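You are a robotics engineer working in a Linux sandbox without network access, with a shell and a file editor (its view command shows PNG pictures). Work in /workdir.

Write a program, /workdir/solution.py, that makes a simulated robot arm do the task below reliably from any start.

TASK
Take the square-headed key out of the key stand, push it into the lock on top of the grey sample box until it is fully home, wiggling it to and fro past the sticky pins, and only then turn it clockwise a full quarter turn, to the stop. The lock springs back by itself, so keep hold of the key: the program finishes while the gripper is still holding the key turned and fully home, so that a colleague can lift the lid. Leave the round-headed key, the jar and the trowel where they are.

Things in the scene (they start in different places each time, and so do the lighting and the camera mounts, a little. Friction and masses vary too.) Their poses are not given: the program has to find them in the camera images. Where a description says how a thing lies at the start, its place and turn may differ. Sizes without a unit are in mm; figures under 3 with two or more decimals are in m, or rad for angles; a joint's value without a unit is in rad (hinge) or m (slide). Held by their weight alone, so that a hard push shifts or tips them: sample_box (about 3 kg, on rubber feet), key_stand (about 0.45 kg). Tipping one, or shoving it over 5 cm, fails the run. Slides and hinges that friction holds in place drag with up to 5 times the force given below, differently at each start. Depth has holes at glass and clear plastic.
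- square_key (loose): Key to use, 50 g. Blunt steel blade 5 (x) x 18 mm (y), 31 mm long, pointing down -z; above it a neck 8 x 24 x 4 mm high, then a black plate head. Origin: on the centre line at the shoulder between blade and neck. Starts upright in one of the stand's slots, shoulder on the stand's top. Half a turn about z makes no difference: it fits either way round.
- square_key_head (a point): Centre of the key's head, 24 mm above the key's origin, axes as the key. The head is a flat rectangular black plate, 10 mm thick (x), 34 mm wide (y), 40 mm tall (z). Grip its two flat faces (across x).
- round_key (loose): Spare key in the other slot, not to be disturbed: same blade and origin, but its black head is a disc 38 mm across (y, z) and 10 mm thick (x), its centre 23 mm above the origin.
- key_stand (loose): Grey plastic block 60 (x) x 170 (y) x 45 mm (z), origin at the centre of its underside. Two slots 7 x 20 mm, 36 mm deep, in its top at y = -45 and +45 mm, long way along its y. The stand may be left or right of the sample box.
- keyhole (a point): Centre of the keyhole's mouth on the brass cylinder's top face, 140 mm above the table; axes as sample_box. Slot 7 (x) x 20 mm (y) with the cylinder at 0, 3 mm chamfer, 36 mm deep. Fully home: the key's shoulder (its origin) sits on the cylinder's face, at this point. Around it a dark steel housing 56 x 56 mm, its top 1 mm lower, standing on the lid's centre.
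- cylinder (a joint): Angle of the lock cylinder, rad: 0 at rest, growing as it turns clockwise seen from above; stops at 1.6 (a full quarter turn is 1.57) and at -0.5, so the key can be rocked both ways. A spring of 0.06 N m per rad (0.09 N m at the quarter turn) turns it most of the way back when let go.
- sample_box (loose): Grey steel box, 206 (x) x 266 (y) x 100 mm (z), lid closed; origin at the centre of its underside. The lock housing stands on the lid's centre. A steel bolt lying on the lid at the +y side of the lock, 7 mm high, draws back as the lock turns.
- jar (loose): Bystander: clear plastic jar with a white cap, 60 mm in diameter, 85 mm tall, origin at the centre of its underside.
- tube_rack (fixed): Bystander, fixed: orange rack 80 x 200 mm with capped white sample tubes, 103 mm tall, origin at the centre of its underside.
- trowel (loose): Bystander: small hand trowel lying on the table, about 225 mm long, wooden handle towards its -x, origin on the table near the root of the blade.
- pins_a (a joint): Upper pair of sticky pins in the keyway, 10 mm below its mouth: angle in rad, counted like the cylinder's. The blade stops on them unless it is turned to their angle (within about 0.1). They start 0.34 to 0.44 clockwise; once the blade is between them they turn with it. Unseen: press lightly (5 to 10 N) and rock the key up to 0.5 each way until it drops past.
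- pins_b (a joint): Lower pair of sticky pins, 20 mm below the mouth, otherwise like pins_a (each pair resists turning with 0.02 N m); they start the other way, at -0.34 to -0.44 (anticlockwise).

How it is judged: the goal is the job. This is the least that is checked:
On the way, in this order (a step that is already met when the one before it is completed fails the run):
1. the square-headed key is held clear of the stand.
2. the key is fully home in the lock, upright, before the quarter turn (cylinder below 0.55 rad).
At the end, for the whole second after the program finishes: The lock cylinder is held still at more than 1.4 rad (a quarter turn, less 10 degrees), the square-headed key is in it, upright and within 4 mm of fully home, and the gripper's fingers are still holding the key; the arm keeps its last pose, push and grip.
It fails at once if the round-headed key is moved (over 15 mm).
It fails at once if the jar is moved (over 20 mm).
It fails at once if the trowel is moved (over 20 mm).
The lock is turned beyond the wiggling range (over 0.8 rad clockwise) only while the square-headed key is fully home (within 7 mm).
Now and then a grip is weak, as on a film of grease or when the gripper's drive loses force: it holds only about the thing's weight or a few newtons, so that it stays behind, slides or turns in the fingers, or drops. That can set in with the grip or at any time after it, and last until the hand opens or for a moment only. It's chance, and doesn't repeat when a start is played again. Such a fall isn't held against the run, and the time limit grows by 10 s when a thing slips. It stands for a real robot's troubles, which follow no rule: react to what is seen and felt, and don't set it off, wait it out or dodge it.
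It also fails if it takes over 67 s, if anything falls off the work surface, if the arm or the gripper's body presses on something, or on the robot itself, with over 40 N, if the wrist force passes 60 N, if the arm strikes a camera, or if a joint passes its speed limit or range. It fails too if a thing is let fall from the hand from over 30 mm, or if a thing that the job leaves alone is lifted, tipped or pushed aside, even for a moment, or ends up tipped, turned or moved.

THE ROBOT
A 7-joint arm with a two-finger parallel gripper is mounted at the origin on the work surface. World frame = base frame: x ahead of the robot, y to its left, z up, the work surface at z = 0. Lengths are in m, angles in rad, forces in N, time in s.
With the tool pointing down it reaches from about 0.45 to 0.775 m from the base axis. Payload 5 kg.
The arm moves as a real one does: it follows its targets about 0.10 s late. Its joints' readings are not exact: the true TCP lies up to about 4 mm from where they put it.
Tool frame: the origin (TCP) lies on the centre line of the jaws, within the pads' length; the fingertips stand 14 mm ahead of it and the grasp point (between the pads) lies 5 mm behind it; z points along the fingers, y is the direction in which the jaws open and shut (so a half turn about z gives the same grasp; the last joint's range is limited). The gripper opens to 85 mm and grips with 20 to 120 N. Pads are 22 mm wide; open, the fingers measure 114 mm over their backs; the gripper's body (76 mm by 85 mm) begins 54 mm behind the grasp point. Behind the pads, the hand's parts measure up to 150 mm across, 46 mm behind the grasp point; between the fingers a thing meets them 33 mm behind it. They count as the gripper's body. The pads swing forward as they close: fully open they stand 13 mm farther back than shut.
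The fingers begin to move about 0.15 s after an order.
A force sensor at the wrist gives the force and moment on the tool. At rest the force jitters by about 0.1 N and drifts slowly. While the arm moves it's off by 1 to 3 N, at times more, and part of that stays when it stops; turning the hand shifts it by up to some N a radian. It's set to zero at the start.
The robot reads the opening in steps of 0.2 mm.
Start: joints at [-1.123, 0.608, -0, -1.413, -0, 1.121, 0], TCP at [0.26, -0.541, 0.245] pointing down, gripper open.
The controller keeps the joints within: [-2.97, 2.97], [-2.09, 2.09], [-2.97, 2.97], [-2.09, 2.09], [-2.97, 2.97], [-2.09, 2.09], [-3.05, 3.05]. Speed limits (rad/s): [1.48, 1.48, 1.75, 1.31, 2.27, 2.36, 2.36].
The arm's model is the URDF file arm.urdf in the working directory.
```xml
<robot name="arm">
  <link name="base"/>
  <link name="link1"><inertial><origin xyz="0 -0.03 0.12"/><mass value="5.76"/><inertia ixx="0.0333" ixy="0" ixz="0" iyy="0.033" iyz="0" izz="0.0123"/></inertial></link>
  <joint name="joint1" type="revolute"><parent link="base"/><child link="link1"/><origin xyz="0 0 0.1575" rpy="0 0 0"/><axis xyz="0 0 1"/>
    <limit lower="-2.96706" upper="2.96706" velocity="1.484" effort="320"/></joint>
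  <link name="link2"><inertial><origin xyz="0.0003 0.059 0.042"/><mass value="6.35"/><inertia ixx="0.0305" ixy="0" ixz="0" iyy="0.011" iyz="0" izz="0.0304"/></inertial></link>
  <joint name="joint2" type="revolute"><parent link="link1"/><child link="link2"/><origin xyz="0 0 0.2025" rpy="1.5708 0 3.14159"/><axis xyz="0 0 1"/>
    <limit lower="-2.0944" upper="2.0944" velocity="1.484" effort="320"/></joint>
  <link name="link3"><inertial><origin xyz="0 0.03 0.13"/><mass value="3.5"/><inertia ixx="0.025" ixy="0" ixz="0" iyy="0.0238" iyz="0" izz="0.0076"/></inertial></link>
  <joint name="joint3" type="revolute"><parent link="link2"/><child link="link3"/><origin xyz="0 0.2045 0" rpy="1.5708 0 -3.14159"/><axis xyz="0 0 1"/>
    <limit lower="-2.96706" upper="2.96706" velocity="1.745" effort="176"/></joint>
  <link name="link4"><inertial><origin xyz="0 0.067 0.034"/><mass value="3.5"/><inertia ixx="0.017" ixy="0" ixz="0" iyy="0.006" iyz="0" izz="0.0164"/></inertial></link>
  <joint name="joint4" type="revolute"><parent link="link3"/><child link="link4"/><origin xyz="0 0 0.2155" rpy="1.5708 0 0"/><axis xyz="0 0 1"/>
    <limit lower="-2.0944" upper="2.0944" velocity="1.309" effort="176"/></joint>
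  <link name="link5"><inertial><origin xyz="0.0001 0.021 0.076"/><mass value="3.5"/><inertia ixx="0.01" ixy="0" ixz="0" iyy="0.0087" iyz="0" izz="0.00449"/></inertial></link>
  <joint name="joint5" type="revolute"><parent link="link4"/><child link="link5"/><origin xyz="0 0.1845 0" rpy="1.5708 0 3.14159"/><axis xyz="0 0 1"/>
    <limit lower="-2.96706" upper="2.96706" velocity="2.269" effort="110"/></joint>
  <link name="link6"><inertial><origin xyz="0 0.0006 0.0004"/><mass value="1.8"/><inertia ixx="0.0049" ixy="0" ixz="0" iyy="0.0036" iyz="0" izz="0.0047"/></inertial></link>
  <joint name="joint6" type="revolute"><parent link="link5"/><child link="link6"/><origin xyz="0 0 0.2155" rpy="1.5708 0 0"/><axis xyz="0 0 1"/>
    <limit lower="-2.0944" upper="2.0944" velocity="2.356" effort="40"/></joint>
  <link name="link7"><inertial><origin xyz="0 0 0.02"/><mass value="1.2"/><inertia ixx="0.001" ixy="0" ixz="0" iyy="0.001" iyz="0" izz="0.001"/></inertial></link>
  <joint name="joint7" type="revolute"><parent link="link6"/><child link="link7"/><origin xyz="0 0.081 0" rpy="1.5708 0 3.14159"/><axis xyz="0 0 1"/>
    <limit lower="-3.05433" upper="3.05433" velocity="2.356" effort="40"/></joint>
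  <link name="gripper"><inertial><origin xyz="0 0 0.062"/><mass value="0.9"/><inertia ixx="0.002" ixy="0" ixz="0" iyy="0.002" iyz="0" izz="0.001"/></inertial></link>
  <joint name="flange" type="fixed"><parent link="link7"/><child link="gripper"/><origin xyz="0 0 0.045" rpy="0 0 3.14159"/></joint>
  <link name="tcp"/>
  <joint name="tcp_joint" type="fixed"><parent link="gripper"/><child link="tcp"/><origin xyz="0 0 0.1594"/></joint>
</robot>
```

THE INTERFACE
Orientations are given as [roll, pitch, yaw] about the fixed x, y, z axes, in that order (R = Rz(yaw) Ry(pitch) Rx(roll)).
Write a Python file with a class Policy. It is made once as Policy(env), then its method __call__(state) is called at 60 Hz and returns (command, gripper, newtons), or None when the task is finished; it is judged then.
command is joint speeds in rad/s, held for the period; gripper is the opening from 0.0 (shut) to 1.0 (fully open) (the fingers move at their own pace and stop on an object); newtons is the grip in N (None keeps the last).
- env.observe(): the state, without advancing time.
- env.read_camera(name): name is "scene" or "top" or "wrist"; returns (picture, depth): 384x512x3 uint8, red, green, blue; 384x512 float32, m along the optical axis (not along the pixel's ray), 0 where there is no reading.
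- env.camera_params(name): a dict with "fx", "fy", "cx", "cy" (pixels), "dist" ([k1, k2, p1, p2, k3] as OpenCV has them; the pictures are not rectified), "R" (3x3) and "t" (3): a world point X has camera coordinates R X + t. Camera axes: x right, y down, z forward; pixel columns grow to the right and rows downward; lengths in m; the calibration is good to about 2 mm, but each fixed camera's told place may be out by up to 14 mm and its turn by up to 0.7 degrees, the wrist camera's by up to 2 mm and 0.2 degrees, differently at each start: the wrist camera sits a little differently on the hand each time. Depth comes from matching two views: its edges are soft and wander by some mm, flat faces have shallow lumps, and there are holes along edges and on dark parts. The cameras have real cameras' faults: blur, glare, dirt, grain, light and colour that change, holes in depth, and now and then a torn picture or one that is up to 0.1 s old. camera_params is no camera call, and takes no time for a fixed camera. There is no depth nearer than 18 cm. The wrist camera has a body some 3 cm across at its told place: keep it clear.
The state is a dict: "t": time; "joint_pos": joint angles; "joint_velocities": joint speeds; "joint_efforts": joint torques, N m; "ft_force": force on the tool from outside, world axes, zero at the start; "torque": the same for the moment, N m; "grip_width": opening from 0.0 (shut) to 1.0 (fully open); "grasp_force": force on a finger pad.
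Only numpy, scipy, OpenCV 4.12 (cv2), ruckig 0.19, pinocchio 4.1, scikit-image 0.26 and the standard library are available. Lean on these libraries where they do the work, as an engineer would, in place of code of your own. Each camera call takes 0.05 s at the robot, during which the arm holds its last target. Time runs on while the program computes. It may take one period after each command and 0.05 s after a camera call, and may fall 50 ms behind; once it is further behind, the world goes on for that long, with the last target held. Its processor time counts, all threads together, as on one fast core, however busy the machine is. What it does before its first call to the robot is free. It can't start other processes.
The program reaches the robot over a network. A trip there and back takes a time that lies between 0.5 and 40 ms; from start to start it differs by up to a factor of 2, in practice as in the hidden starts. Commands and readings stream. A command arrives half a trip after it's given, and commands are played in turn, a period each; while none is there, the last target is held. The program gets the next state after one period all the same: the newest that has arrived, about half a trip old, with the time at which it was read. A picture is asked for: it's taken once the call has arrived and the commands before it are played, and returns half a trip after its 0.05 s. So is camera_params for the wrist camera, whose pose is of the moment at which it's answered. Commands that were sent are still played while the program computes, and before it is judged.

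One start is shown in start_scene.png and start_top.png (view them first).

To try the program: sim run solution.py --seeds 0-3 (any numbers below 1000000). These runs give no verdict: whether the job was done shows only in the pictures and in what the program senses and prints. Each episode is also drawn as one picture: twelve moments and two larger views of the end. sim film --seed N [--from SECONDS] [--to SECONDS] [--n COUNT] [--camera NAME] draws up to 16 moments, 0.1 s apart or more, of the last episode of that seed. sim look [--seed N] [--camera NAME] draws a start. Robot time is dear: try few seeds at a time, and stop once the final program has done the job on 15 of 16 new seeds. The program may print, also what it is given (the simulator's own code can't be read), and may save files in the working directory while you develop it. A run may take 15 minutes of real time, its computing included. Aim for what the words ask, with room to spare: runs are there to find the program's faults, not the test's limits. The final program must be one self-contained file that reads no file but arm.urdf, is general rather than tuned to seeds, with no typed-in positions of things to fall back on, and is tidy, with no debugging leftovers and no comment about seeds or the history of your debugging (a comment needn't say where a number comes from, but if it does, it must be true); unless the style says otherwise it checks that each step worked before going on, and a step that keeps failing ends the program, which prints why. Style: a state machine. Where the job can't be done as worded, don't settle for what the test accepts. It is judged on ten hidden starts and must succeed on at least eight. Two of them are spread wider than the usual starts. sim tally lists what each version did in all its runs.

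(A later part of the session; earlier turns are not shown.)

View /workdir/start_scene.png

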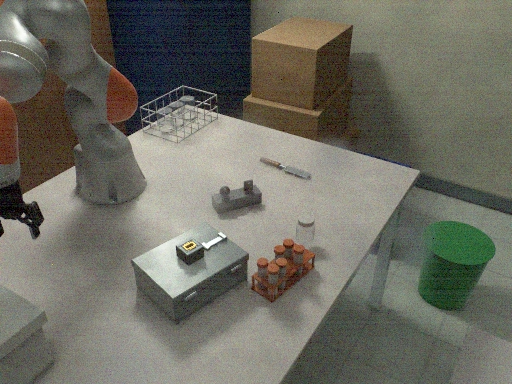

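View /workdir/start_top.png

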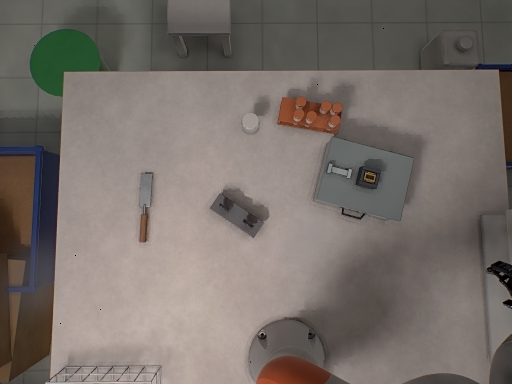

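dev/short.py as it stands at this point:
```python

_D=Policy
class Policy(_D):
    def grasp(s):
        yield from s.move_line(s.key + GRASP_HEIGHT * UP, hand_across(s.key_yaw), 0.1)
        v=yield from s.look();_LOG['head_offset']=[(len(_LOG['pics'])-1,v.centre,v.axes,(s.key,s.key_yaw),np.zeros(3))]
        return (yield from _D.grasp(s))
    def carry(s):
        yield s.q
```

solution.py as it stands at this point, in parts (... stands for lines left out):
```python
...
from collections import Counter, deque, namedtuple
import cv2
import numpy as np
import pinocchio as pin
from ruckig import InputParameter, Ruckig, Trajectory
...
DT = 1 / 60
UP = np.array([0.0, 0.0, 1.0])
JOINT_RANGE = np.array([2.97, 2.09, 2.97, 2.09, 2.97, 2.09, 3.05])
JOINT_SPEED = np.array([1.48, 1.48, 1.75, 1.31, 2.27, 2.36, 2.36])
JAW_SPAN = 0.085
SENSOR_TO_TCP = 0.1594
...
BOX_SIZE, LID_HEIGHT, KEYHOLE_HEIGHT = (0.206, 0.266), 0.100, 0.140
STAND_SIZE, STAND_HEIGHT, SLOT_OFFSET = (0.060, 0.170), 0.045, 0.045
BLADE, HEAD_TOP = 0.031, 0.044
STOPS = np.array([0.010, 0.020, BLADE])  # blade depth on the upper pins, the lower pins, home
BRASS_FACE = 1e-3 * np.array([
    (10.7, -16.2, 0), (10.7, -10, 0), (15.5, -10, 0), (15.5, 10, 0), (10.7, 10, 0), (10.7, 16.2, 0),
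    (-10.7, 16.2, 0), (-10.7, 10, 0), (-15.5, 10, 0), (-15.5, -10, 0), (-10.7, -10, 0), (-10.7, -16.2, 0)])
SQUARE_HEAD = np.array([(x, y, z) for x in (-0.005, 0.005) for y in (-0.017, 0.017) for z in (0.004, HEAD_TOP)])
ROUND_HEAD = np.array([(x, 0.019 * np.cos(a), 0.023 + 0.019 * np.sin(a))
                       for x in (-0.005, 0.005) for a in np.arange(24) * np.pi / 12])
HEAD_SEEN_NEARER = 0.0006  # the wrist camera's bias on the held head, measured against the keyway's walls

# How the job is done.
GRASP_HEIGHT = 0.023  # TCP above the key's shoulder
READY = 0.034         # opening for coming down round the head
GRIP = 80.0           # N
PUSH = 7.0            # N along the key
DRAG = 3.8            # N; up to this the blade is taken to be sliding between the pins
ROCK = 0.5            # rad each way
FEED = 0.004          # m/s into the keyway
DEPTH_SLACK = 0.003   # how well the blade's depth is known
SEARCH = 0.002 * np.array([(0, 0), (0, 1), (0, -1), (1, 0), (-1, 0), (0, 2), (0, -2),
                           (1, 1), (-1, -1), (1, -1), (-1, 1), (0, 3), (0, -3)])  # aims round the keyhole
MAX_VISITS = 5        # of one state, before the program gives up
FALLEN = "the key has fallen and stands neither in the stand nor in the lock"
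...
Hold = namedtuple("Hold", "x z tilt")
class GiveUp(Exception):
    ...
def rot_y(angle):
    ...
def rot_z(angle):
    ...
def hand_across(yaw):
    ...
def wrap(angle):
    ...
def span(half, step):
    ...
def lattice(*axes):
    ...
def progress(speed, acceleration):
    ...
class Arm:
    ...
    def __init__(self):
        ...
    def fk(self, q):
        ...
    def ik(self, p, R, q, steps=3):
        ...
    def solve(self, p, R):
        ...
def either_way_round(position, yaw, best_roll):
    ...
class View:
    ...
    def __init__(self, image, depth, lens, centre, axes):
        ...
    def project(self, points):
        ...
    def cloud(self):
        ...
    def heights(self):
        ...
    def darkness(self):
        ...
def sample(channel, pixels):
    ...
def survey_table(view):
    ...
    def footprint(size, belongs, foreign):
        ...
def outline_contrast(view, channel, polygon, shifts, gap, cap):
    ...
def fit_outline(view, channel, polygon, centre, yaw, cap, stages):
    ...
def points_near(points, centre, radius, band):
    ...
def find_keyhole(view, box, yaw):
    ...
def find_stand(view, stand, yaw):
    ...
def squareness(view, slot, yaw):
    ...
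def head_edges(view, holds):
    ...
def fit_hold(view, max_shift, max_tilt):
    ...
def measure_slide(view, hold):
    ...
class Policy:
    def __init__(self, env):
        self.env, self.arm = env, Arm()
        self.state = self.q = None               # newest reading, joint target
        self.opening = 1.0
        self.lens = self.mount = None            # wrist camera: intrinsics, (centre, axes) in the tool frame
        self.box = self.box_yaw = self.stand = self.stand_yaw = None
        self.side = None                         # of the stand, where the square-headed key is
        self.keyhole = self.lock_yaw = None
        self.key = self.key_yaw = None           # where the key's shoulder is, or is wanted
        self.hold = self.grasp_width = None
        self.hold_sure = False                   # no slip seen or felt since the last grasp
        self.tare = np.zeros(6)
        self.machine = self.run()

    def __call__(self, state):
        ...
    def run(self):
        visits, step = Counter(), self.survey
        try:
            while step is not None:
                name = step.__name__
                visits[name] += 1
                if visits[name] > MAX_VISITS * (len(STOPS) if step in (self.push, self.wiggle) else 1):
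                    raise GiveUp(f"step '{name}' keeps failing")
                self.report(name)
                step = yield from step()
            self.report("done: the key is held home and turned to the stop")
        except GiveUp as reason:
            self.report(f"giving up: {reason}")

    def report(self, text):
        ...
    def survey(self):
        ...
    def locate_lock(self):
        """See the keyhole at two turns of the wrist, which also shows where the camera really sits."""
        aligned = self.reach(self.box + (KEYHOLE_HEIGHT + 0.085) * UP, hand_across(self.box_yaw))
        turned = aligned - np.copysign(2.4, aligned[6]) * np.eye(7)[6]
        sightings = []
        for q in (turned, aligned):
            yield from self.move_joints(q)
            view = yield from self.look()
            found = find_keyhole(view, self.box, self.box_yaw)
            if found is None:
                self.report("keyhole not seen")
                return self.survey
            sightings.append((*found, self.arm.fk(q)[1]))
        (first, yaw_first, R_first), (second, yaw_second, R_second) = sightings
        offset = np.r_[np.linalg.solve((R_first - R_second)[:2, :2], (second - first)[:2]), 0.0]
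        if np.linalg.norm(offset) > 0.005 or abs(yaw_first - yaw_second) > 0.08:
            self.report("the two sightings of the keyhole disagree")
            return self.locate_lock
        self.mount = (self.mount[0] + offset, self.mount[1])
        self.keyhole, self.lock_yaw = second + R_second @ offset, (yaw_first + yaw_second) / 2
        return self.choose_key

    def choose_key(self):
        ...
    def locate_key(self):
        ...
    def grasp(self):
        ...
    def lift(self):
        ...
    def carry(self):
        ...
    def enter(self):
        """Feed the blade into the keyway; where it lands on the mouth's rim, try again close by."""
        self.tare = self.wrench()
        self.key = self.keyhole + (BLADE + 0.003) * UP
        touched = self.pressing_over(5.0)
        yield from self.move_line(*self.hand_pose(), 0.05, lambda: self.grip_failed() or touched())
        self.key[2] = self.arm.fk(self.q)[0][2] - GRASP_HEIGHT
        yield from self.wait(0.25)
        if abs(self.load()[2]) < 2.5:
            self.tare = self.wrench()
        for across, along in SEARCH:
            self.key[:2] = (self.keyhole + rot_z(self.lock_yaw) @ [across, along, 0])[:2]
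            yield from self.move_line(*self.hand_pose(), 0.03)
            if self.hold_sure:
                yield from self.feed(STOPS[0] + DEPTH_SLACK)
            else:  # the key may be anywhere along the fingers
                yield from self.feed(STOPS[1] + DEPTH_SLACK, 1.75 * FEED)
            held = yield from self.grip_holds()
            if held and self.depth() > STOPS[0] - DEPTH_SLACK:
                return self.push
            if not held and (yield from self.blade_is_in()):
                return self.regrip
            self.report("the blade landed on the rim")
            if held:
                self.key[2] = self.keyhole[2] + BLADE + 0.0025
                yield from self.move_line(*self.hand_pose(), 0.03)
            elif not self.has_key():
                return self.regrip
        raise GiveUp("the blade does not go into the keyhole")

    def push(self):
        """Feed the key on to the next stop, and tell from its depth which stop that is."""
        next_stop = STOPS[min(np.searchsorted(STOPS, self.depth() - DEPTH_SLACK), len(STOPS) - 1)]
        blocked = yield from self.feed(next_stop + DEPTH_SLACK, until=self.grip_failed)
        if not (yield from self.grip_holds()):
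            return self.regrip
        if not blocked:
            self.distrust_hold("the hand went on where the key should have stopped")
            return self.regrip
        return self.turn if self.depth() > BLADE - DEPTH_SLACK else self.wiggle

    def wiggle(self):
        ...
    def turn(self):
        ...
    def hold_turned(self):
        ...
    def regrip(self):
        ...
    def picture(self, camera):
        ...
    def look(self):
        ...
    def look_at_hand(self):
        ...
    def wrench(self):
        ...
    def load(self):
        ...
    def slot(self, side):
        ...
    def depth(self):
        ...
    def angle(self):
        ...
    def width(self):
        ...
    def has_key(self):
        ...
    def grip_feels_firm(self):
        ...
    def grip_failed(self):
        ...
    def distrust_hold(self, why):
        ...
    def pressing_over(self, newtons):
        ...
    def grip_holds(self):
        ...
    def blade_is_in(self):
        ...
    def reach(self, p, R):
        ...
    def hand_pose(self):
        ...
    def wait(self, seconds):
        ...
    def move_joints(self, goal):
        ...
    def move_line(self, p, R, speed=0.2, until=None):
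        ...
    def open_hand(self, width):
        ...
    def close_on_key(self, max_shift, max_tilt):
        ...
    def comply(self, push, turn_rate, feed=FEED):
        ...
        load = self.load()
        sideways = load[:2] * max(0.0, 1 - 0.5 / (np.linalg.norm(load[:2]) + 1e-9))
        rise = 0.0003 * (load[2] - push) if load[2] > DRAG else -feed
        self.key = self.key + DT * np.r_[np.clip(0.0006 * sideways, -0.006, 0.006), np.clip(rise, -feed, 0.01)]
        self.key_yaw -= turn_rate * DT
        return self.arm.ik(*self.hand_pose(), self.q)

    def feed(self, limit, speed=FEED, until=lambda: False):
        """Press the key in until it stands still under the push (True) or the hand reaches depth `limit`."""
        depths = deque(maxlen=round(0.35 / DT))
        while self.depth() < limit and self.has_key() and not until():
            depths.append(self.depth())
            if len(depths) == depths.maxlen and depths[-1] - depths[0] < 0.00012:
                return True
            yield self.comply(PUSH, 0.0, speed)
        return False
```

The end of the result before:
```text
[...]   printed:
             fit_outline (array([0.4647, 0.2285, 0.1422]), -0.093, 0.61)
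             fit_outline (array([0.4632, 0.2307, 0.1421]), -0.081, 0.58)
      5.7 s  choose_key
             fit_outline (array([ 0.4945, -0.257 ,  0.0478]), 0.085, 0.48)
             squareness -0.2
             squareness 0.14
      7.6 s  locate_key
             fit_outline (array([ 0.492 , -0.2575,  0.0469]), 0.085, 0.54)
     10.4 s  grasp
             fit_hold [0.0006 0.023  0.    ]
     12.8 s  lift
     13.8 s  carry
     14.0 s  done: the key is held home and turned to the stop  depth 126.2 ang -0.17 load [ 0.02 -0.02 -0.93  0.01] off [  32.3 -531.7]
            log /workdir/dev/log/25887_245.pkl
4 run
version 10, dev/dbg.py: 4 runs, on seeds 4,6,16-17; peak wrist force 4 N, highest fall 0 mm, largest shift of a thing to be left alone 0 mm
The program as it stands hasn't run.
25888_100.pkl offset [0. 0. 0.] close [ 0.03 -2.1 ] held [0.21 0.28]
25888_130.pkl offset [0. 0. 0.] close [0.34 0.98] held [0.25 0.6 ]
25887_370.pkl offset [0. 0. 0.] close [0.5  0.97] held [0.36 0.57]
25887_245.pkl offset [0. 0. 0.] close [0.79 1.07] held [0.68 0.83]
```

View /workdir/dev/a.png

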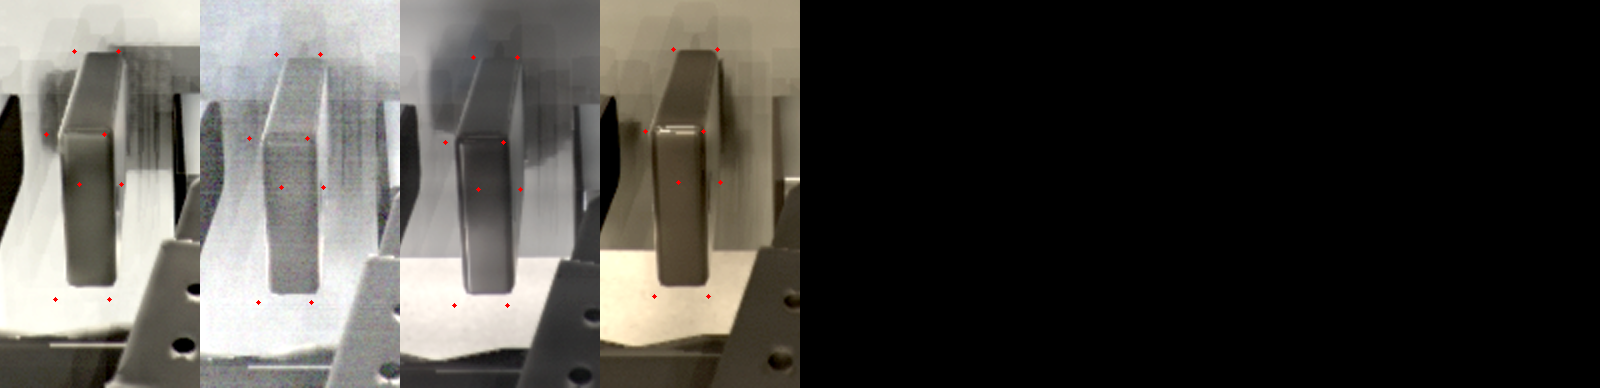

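```bash
cd /workdir; cat > dev/t8.py <<'E'
import sys;sys.path.insert(0,'.')
from solution import *
import pickle
np.set_printoptions(precision=2,suppress=True,linewidth=220);arm=Arm()
for f in ('25888_100','25888_130','25887_370','25887_245'):
    d=pickle.load(open(f'dev/log/{f}.pkl','rb'));k,c,ax,(key,yaw),r=d['head_offset'][0]
    t,_,im,dp,q=d['pics'][k-1];p,R=arm.fk(q);v=View(im,dp,d['lens'],p+R@d['mount'][0],R@d['mount'][1])
    st=min((key+s*.045*rot_z(yaw)[:,1] for s in(1,-1)),key=lambda x:np.linalg.norm((x-p-.045*rot_z(yaw)[:,1])[:2]))
    above=v.heights()-st[2];corners=np.array([(-1,-1,0),(1,-1,0),(1,1,0),(-1,1,0)])*[*STAND_SIZE,0]/2
    for ch in (2.*(above>-.003),2.*(above>-.015)):
        c2,y2,s=fit_outline(v,cv2.GaussianBlur(ch.astype('f4'),(0,0),2),corners,st,yaw,2.,[(.004,.0005,.01,3),(.0005,.00025,.003,3)]);print(f,(c2-st)@rot_z(yaw)*1e3,round(y2-yaw,3),round(s,2),end=' | ')
    xs=span(.036,.0005);X=st+lattice(xs,span(.02,.001),[0.])@rot_z(yaw).T;uv=v.project(X).reshape(len(xs),-1,2)
    e=sample((above>-.003).astype('f4'),uv).mean(1);g=np.abs(np.gradient(sample(v.darkness(),uv).mean(1)))
    print('depth edges',xs[e>.5][[0,-1]]*1e3,'image edges',xs[:24][g[:24].argmax()]*1e3,xs[-24:][g[-24:].argmax()]*1e3)
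E
python dev/t8.py
```

```text
25888_100 [-0.25  0.25  0.  ] -0.006 0.62 | 25888_100 [0.   0.25 0.  ] -0.007 0.65 | depth edges [-29.  29.] image edges -30.0 28.0
25888_130 [0. 0. 0.] -0.003 0.64 | 25888_130 [ 0.25 -0.05  0.  ] -0.003 0.67 | depth edges [-29.  29.] image edges -29.500000000000004 30.5
25887_370 [0. 0. 0.] 0.006 0.64 | 25887_370 [ 0.21 -0.14  0.  ] 0.007 0.67 | depth edges [-28.5  29. ] image edges -29.500000000000004 30.5
25887_245 [-0.25  0.02  0.  ] -0.003 0.65 | 25887_245 [0.02 0.25 0.  ] -0.003 0.67 | depth edges [-29.   28.5] image edges -30.0 35.50000000000001
```

```bash
cd /workdir; cat > dev/ed8.py <<'E'
exec(open('dev/ed.py').read())
rep("READY = 0.034 ","READY = 0.030 ")
rep('''        visits, step = Counter(), self.survey
''','''        step = self.survey
''')
rep("                visits[name] += 1\n                if visits[name]","                self.visits[name] += 1\n                if self.visits[name]")
rep("        self.machine = self.run()","        self.visits = Counter()\n        self.machine = self.run()")
rep('''        aligned = self.reach(self.box + (KEYHOLE_HEIGHT + 0.085) * UP, hand_across(self.box_yaw))
''','''        height = KEYHOLE_HEIGHT + 0.075 + 0.01 * self.visits["locate_lock"]  # each try from a new place
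        aligned = self.reach(self.box + height * UP, hand_across(self.box_yaw))
''')
rep('''"keyhole not seen")
                return self.survey''','''"keyhole not seen")
                return self.locate_lock''')
rep('''                yield from self.feed(STOPS[0] + DEPTH_SLACK)
            else:''','''                yield from self.feed_to_stop(STOPS[0])
            else:''')
between("        blocked = yield from self.feed(next_stop","        return self.turn if",'''        yield from self.feed_to_stop(next_stop, self.grip_failed)
        if not (yield from self.grip_holds()):
            return self.regrip
''')
s+='''
    def feed_to_stop(self, stop, until=lambda: False):
        """Feed the key onto a stop; a hand that goes on past it is sliding down the key."""
        blocked = yield from self.feed(stop + DEPTH_SLACK, FEED, until)
        if self.hold_sure and not blocked:
            self.distrust_hold("the hand went on where the key should have stopped")
'''
rep("def feed(self, limit, speed=FEED, until","def feed(self, limit, speed, until")
save()
E
python dev/ed8.py
cat > dev/t9.py <<'E'
import sys;sys.path.insert(0,'.')
from solution import *
arm=Arm();rng=np.random.default_rng(0);bad=[0,0,0];lowest=1
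for i in range(1500):
    r=rng.uniform(.45,.775);az=rng.uniform(-.8,.8);y=rng.uniform(-1.57,1.57);key=np.array([r*np.cos(az),r*np.sin(az),.045]);side=rng.choice([-1,1])
    st=key-side*.045*rot_z(y)[:,1];yaw=either_way_round(st,y,np.clip(rng.uniform(-2.2,.9),-1.2,1.2));a,l,_=rot_z(yaw).T
    P=[arm.solve(np.r_[st[:2],.2]+s*.085*a-.045*l,pin.exp3(s*e*l)@hand_across(yaw)) for e in(.4,.2) for s in(1,-1)]
    if all(p is None for p in P): bad[0]+=1;print('obl',round(r,3),round(np.hypot(*st[:2]),3),round(y-az,2))
    if arm.solve(st-.045*l+.15*UP,hand_across(yaw)) is None: bad[1]+=1;print('above',round(r,3),round(np.hypot(*(st-.045*l)[:2]),3))
    if arm.solve(np.r_[key[:2],.225],hand_across(either_way_round(key,y,-.65))) is None: bad[2]+=1
print(bad)
E
python dev/t9.py | tail -25; sed -n '/the state machine/,$p' solution.py
```

```text
above 0.464 0.391
above 0.47 0.38
above 0.48 0.39
above 0.462 0.395
above 0.48 0.391
above 0.454 0.365
above 0.456 0.397
above 0.464 0.388
above 0.475 0.39
above 0.472 0.388
above 0.469 0.385
above 0.487 0.398
above 0.473 0.396
above 0.468 0.384
above 0.459 0.375
above 0.468 0.394
above 0.468 0.385
above 0.758 0.825
above 0.462 0.404
above 0.744 0.827
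above 0.468 0.384
above 0.475 0.401
above 0.462 0.375
above 0.471 0.383
[1, 40, 0]
# ---------------------------------------------------------------- the state machine

class Policy:
    def __init__(self, env):
        self.env, self.arm = env, Arm()
        self.state = self.q = None               # newest reading, joint target
        self.opening = 1.0
        self.lens = self.mount = None            # wrist camera: intrinsics, (centre, axes) in the tool frame
        self.box = self.box_yaw = self.stand = self.stand_yaw = None
        self.side = None                         # of the stand, where the square-headed key is
        self.keyhole = self.lock_yaw = None
        self.key = self.key_yaw = None           # where the key's shoulder is, or is wanted
        self.hold = self.grasp_width = None
        self.hold_sure = False                   # no slip seen or felt since the last grasp
        self.tare = np.zeros(6)
        self.visits = Counter()
        self.machine = self.run()

    def __call__(self, state):
        self.state = state
        if self.q is None:
            self.q = np.array(state["joint_pos"], float)
        if self.hold_sure and (not self.grip_feels_firm() or abs(self.width() - self.grasp_width) > 0.00045):
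            self.distrust_hold("the grip has weakened")
        target = next(self.machine, None)
        if target is None:
            return None
        speed = (np.clip(target, 0.01 - JOINT_RANGE, JOINT_RANGE - 0.01) - self.q) / DT
        speed /= max(1.0, (np.abs(speed) / (0.8 * JOINT_SPEED)).max())
        self.q = self.q + speed * DT
        return speed, self.opening, GRIP

    def run(self):
        step = self.survey
        try:
            while step is not None:
                name = step.__name__
                self.visits[name] += 1
                if self.visits[name] > MAX_VISITS * (len(STOPS) if step in (self.push, self.wiggle) else 1):
                    raise GiveUp(f"step '{name}' keeps failing")
                self.report(name)
                step = yield from step()
            self.report("done: the key is held home and turned to the stop")
        except GiveUp as reason:
            self.report(f"giving up: {reason}")

    def report(self, text):
        print(f"{self.state['t']:5.1f} s  {text}")

    # ---- states

    def survey(self):
        """Find the box and the stand in the overhead camera."""
        yield from self.wait(0.05)
        camera = self.env.camera_params("wrist")
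        p, R = self.arm.fk(self.state["joint_pos"])
        self.lens, self.mount = camera, (R.T @ (-camera["R"].T @ camera["t"] - p), R.T @ camera["R"].T)
        camera = self.env.camera_params("top")
        box, stand = survey_table(View(*self.picture("top"), camera, -camera["R"].T @ camera["t"], camera["R"].T))
        if box[2] < 0.4 or stand[2] < 0.35:
            self.report("box or stand not seen")
            return self.survey
        self.box, self.box_yaw = box[0], either_way_round(box[0], box[1], -0.65)
        self.stand, self.stand_yaw = stand[:2]
        return self.locate_lock

    def locate_lock(self):
        """See the keyhole at two turns of the wrist, which also shows where the camera really sits."""
        height = KEYHOLE_HEIGHT + 0.075 + 0.01 * self.visits["locate_lock"]  # each try from a new place
        aligned = self.reach(self.box + height * UP, hand_across(self.box_yaw))
        turned = aligned - np.copysign(2.4, aligned[6]) * np.eye(7)[6]
        sightings = []
        for q in (turned, aligned):
            yield from self.move_joints(q)
            view = yield from self.look()
            found = find_keyhole(view, self.box, self.box_yaw)
            if found is None:
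                self.report("keyhole not seen")
                return self.locate_lock
            sightings.append((*found, self.arm.fk(q)[1]))
        (first, yaw_first, R_first), (second, yaw_second, R_second) = sightings
        offset = np.r_[np.linalg.solve((R_first - R_second)[:2, :2], (second - first)[:2]), 0.0]
        if np.linalg.norm(offset) > 0.005 or abs(yaw_first - yaw_second) > 0.08:
            self.report("the two sightings of the keyhole disagree")
            return self.locate_lock
        self.mount = (self.mount[0] + offset, self.mount[1])
        self.keyhole, self.lock_yaw = second + R_second @ offset, (yaw_first + yaw_second) / 2
        return self.choose_key

    def choose_key(self):
        """Look at the heads' flat faces, from one side and if need be from the other."""
        self.opening = 1.0
        yaw = either_way_round(self.stand, self.stand_yaw, np.clip(self.q[6], -1.2, 1.2))
        across, along, _ = rot_z(yaw).T
        poses = [self.arm.solve(np.r_[self.stand[:2], 0.2] + side * 0.085 * across - 0.045 * along,
                                pin.exp3(side * lean * along) @ hand_across(yaw))
                 for lean in (0.4, 0.2) for side in (1, -1)]
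        poses = [q for q in poses if q is not None][:2]
        for q in sorted(poses, key=lambda q: abs(q[3] + 1.3)):
            yield from self.move_joints(q)
            view = yield from self.look()
            found = find_stand(view, self.stand, yaw)
            if found is None:
                continue
            self.stand, self.stand_yaw = found
            votes = {side: squareness(view, self.slot(side), self.stand_yaw) for side in (1, -1)}
            if None in votes.values():
                raise GiveUp("a key is missing from the stand" if self.hold is None else FALLEN)
            self.side = max(votes, key=votes.get)
            if votes[self.side] > max(-0.08, votes[-self.side] + 0.15):
                return self.locate_key
        self.report("cannot tell the keys apart")
        return self.choose_key

    def locate_key(self):
        """Measure the stand from straight above, so that the fingers close without shoving it."""
        self.opening = READY / JAW_SPAN
        yield from self.move_joints(self.reach(self.slot(-1) + 0.15 * UP, hand_across(self.stand_yaw)))
        view = yield from self.look()
        found = find_stand(view, self.stand, self.stand_yaw)
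        if found is None or np.linalg.norm(found[0] - self.stand) > 0.008:
            self.report("the two sightings of the stand disagree")
            return self.choose_key
        self.stand, self.stand_yaw = found
        self.key, self.key_yaw = self.slot(self.side), self.stand_yaw
        yield from self.move_line(self.key + 0.085 * UP, hand_across(self.key_yaw))
        return self.grasp

    def grasp(self):
        """Close on the head of the key in the stand."""
        if (yield from self.close_on_key(max_shift=0.005, max_tilt=0.0)):
            return self.lift
        yield from self.open_hand(READY)
        yield from self.move_line(self.key + 0.15 * UP, hand_across(self.key_yaw))
        return self.choose_key

    def lift(self):
        """Draw the key nearly out, and see that it came along while the slot can still take it back."""
        R = hand_across(self.key_yaw)
        yield from self.move_line(self.key + (GRASP_HEIGHT + BLADE - 0.006) * UP, R, 0.06, self.grip_failed)
        if (yield from self.grip_holds()):
            return self.carry
        low = self.key + (GRASP_HEIGHT + 0.008) * UP
        if self.has_key() and self.arm.fk(self.q)[0][2] > low[2]:
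            yield from self.move_line(low, R, 0.006, self.pressing_over(2.5))
        yield from self.open_hand(READY)
        return self.grasp

    def carry(self):
        """Bring the key over the keyhole."""
        above = self.keyhole + (BLADE + 0.03) * UP
        p, R = self.arm.fk(self.q)
        yield from self.move_line(np.r_[p[:2], above[2] + GRASP_HEIGHT], R)
        if not self.has_key():
            return self.choose_key
        self.key, self.key_yaw = above, self.lock_yaw
        yield from self.move_joints(self.reach(*self.hand_pose()))
        yield from self.grip_holds()
        return self.enter if self.has_key() else self.regrip

    def enter(self):
        """Feed the blade into the keyway; where it lands on the mouth's rim, try again close by."""
        self.tare = self.wrench()
        self.key = self.keyhole + (BLADE + 0.003) * UP
        touched = self.pressing_over(5.0)
        yield from self.move_line(*self.hand_pose(), 0.05, lambda: self.grip_failed() or touched())
        self.key[2] = self.arm.fk(self.q)[0][2] - GRASP_HEIGHT
        yield from self.wait(0.25)
        if abs(self.load()[2]) < 2.5:
            self.tare = self.wrench()
        for across, along in SEARCH:
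            self.key[:2] = (self.keyhole + rot_z(self.lock_yaw) @ [across, along, 0])[:2]
            yield from self.move_line(*self.hand_pose(), 0.03)
            if self.hold_sure:
                yield from self.feed_to_stop(STOPS[0])
            else:  # the key may be anywhere along the fingers
                yield from self.feed(STOPS[1] + DEPTH_SLACK, 1.75 * FEED)
            held = yield from self.grip_holds()
            if held and self.depth() > STOPS[0] - DEPTH_SLACK:
                return self.push
            if not held and (yield from self.blade_is_in()):
                return self.regrip
            self.report("the blade landed on the rim")
            if held:
                self.key[2] = self.keyhole[2] + BLADE + 0.0025
                yield from self.move_line(*self.hand_pose(), 0.03)
            elif not self.has_key():
                return self.regrip
        raise GiveUp("the blade does not go into the keyhole")

    def push(self):
        """Feed the key on to the next stop, and tell from its depth which stop that is."""
        next_stop = STOPS[min(np.searchsorted(STOPS, self.depth() - DEPTH_SLACK), len(STOPS) - 1)]
        yield from self.feed_to_stop(next_stop, self.grip_failed)
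        if not (yield from self.grip_holds()):
            return self.regrip
        return self.turn if self.depth() > BLADE - DEPTH_SLACK else self.wiggle

    def wiggle(self):
        """Press lightly and rock the key to and fro until it drops past the pins."""
        start = self.depth()
        first = ROCK if start < STOPS[:2].mean() else -ROCK
        for goal in (first, -first, first):
            while abs(goal - self.angle()) > 0.005:
                if self.depth() > start + 0.0055:
                    return self.push
                if self.grip_failed():
                    return self.regrip
                pressing = self.load()[2] > DRAG
                yield self.comply(PUSH, pressing * np.clip((goal - self.angle()) / DT, -0.4, 0.4))
        self.report("the pins did not give way")
        return self.push if (yield from self.grip_holds()) else self.regrip

    def turn(self):
        """Turn clockwise, keeping the key home, until the torque shows the stop."""
        home, drag, rate = self.depth(), 0.0, 0.0
        while self.angle() < 1.95:
            if self.depth() > home + 0.002:
                self.distrust_hold("the fingers are sliding down the key")
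            if self.grip_failed():
                return self.regrip
            if self.angle() < 1.5:
                drag += 0.1 * (self.load()[3] - drag)
            elif self.load()[3] > drag + 0.15:
                return self.hold_turned
            rate = min(rate + 3 * DT, np.interp(self.angle(), [1.4, 1.62], [0.7, 0.15]))
            yield self.comply(PUSH, rate)
        self.report("the stop was not felt")
        return self.regrip

    def hold_turned(self):
        """Settle against the stop, and feel that the grip, the push and the torque all last."""
        home = self.depth()
        for _ in range(round(0.6 / DT)):
            yield self.comply(PUSH, 0.0)
        _, _, push, torque = self.load()
        if self.hold_sure and self.depth() < home + 0.0007 and push > PUSH / 2 and torque > 0.15:
            return None
        self.report("the key is not held steadily")
        return self.regrip

    def regrip(self):
        """Leave the key standing in the unturned lock, see how deep it is, and grasp it afresh."""
        while abs(self.angle()) > 0.005:
            yield self.comply(0.0, np.clip(-self.angle() / DT, -0.9, 0.9), feed=0.0)
        yield from self.wait(0.15)
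        yield from self.open_hand(0.05)
        R = hand_across(self.lock_yaw)
        yield from self.move_line(self.keyhole + 0.135 * UP, R)
        view = yield from self.look()
        head = points_near(view.cloud(), self.keyhole + 0.058 * UP, 0.03, 0.022)
        if len(head) < 30:
            self.report("the key is not in the lock")
            return self.choose_key
        depth = self.keyhole[2] + BLADE + HEAD_TOP - np.percentile(head[:, 2], 70)
        depth = STOPS[np.abs(STOPS - depth).argmin()] if np.abs(STOPS - depth).min() < 0.0035 else depth
        self.key, self.key_yaw = self.keyhole + (BLADE - depth) * UP, self.lock_yaw
        if not (yield from self.close_on_key(max_shift=0.0012, max_tilt=0.003 / max(depth, 0.012))):
            return self.regrip
        yield from self.move_line(*self.hand_pose(), 0.02)
        return self.push

    # ---- sensing

    def picture(self, camera):
        """Pixel-wise median of three frames, which removes tears and some of the grain."""
        frames = [self.env.read_camera(camera) for _ in range(3)]
        return [np.maximum(np.minimum(a, b), np.minimum(np.maximum(a, b), c)) for a, b, c in zip(*frames)]

    def look(self):
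        """Wrist view in the world frame, once the arm has come to rest."""
        yield from self.wait(0.3)
        p, R = self.arm.fk(self.state["joint_pos"])
        return View(*self.picture("wrist"), self.lens, p + R @ self.mount[0], R @ self.mount[1])

    def look_at_hand(self):
        return View(*self.picture("wrist"), self.lens, *self.mount)

    def wrench(self):
        return np.r_[self.state["ft_force"], self.state["torque"]]

    def load(self):
        """Force on the blade (sideways from the moment, which is the cleaner signal) and torque about z."""
        _, _, fz, mx, my, mz = self.wrench() - self.tare
        lever = SENSOR_TO_TCP + self.hold.z + BLADE / 2
        return np.array([-my / lever, mx / lever, fz, mz])

    def slot(self, side):
        return self.stand + side * SLOT_OFFSET * rot_z(self.stand_yaw)[:, 1]

    def depth(self):
        """Of the blade's tip below the keyhole's mouth."""
        return self.keyhole[2] + BLADE - self.key[2]

    def angle(self):
        """Of the key, clockwise from the lock's rest."""
        return self.lock_yaw - self.key_yaw

    def width(self):
        return self.state["grip_width"] * JAW_SPAN

    def has_key(self):
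        return self.width() > 0.005

    def grip_feels_firm(self):
        return self.has_key() and self.width() < 0.012 and self.state["grasp_force"] > GRIP / 2

    def grip_failed(self):
        return not self.hold_sure

    def distrust_hold(self, why):
        self.report(why)
        self.hold_sure = False

    def pressing_over(self, newtons):
        """A test of whether the hand has come to press down harder, by this much, than it does now."""
        start = self.wrench()[2]
        return lambda: self.wrench()[2] - start > newtons

    def grip_holds(self):
        """Whether the key, by feel and by sight, has stayed where it was grasped."""
        yield from self.wait(0.15)
        if self.hold_sure and measure_slide(self.look_at_hand(), self.hold) != 0:
            self.distrust_hold("the key has moved in the fingers")
        return self.hold_sure

    def blade_is_in(self):
        """Whether a key that has slipped stands in the keyway: either it is seen to be deep enough,
        or, raised by more than the chamfer, it meets a wall on both of its flat sides."""
        slide = measure_slide(self.look_at_hand(), self.hold)
        if self.depth() + slide > STOPS[0] - 0.002:
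            return True
        self.key = start = self.key + 0.004 * UP
        across, walls = rot_z(self.key_yaw)[:, 0], 0
        for side in (1, -1):
            yield from self.move_line(*self.hand_pose(), 0.03)
            yield from self.wait(0.2)
            width = self.width()
            while side * (self.key - start) @ across < 0.004:
                if -side * self.load()[:3] @ across > 1.2 or self.width() > width + 0.001:
                    walls += 1
                    break
                self.key = self.key + side * 0.006 * DT * across
                yield self.arm.ik(*self.hand_pose(), self.q)
            self.key = start
        yield from self.move_line(*self.hand_pose(), 0.03)
        return walls == 2

    # ---- motion

    def reach(self, p, R):
        q = self.arm.solve(p, R)
        if q is None:
            raise GiveUp(f"the point {np.round(p, 3)} is out of reach")
        return q

    def hand_pose(self):
        """The tool pose that puts the held key, upright, at its wanted place and yaw."""
        R = hand_across(self.key_yaw) @ rot_y(-self.hold.tilt)
        return self.key - R @ [self.hold.x, 0.0, self.hold.z], R

    def wait(self, seconds):
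        for _ in range(round(seconds / DT)):
            yield self.q

    def move_joints(self, goal):
        start = self.q
        rate = (JOINT_SPEED / (np.abs(goal - start) + 1e-4)).min()
        for s in progress(0.7 * rate, 1.6 * rate):
            yield start + s * (goal - start)

    def move_line(self, p, R, speed=0.2, until=None):
        """Straight move of the tool; breaks off and returns False once `until()`, by default a collision."""
        until = until or self.pressing_over(20.0)
        p0, R0 = self.arm.fk(self.q)
        spin = pin.log3(R @ R0.T)
        length = max(np.linalg.norm(p - p0), 0.1 * np.linalg.norm(spin))
        if length < 1e-4:
            return True
        for s in progress(speed / length, 0.7 / length):
            if until():
                return False
            yield self.arm.ik(p0 + s * (p - p0), pin.exp3(s * spin) @ R0, self.q)
        return True

    def open_hand(self, width):
        self.opening, self.hold_sure = width / JAW_SPAN, False
        yield from self.wait(0.5)

    def close_on_key(self, max_shift, max_tilt):
        """Lower the open hand round the head, close it gently and see how the key lies in it.
        Returns whether the grip is firm."""
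        if not (yield from self.move_line(self.key + GRASP_HEIGHT * UP, hand_across(self.key_yaw), 0.1,
                                          self.pressing_over(10.0))):
            self.report("the hand ran into something")
            return False
        self.opening = 0.019 / JAW_SPAN
        yield from self.wait(0.3)
        self.tare = self.wrench()
        for width in np.arange(0.019, 0.008, -0.025 * DT):
            self.opening = width / JAW_SPAN
            yield self.q
        self.opening = 0.0
        for _ in range(round(1.2 / DT)):
            if self.grip_feels_firm():
                break
            yield self.q
        yield from self.wait(0.15)
        if not self.grip_feels_firm():
            self.report("no firm grip on the key")
            return False
        self.hold = fit_hold(self.look_at_hand(), max_shift, max_tilt)
        self.grasp_width, self.hold_sure = self.width(), True
        return True

    def comply(self, push, turn_rate, feed=FEED):
        """One period of pressing the key down with `push`, turning it, and yielding sideways."""
        load = self.load()
        sideways = load[:2] * max(0.0, 1 - 0.5 / (np.linalg.norm(load[:2]) + 1e-9))
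        rise = 0.0003 * (load[2] - push) if load[2] > DRAG else -feed
        self.key = self.key + DT * np.r_[np.clip(0.0006 * sideways, -0.006, 0.006), np.clip(rise, -feed, 0.01)]
        self.key_yaw -= turn_rate * DT
        return self.arm.ik(*self.hand_pose(), self.q)

    def feed(self, limit, speed, until=lambda: False):
        """Press the key in until it stands still under the push (True) or the hand reaches depth `limit`."""
        depths = deque(maxlen=round(0.35 / DT))
        while self.depth() < limit and self.has_key() and not until():
            depths.append(self.depth())
            if len(depths) == depths.maxlen and depths[-1] - depths[0] < 0.00012:
                return True
            yield self.comply(PUSH, 0.0, speed)
        return False

    def feed_to_stop(self, stop, until=lambda: False):
        """Feed the key onto a stop; a hand that goes on past it is sliding down the key."""
        blocked = yield from self.feed(stop + DEPTH_SLACK, FEED, until)
        if self.hold_sure and not blocked:
            self.distrust_hold("the hand went on where the key should have stopped")
```

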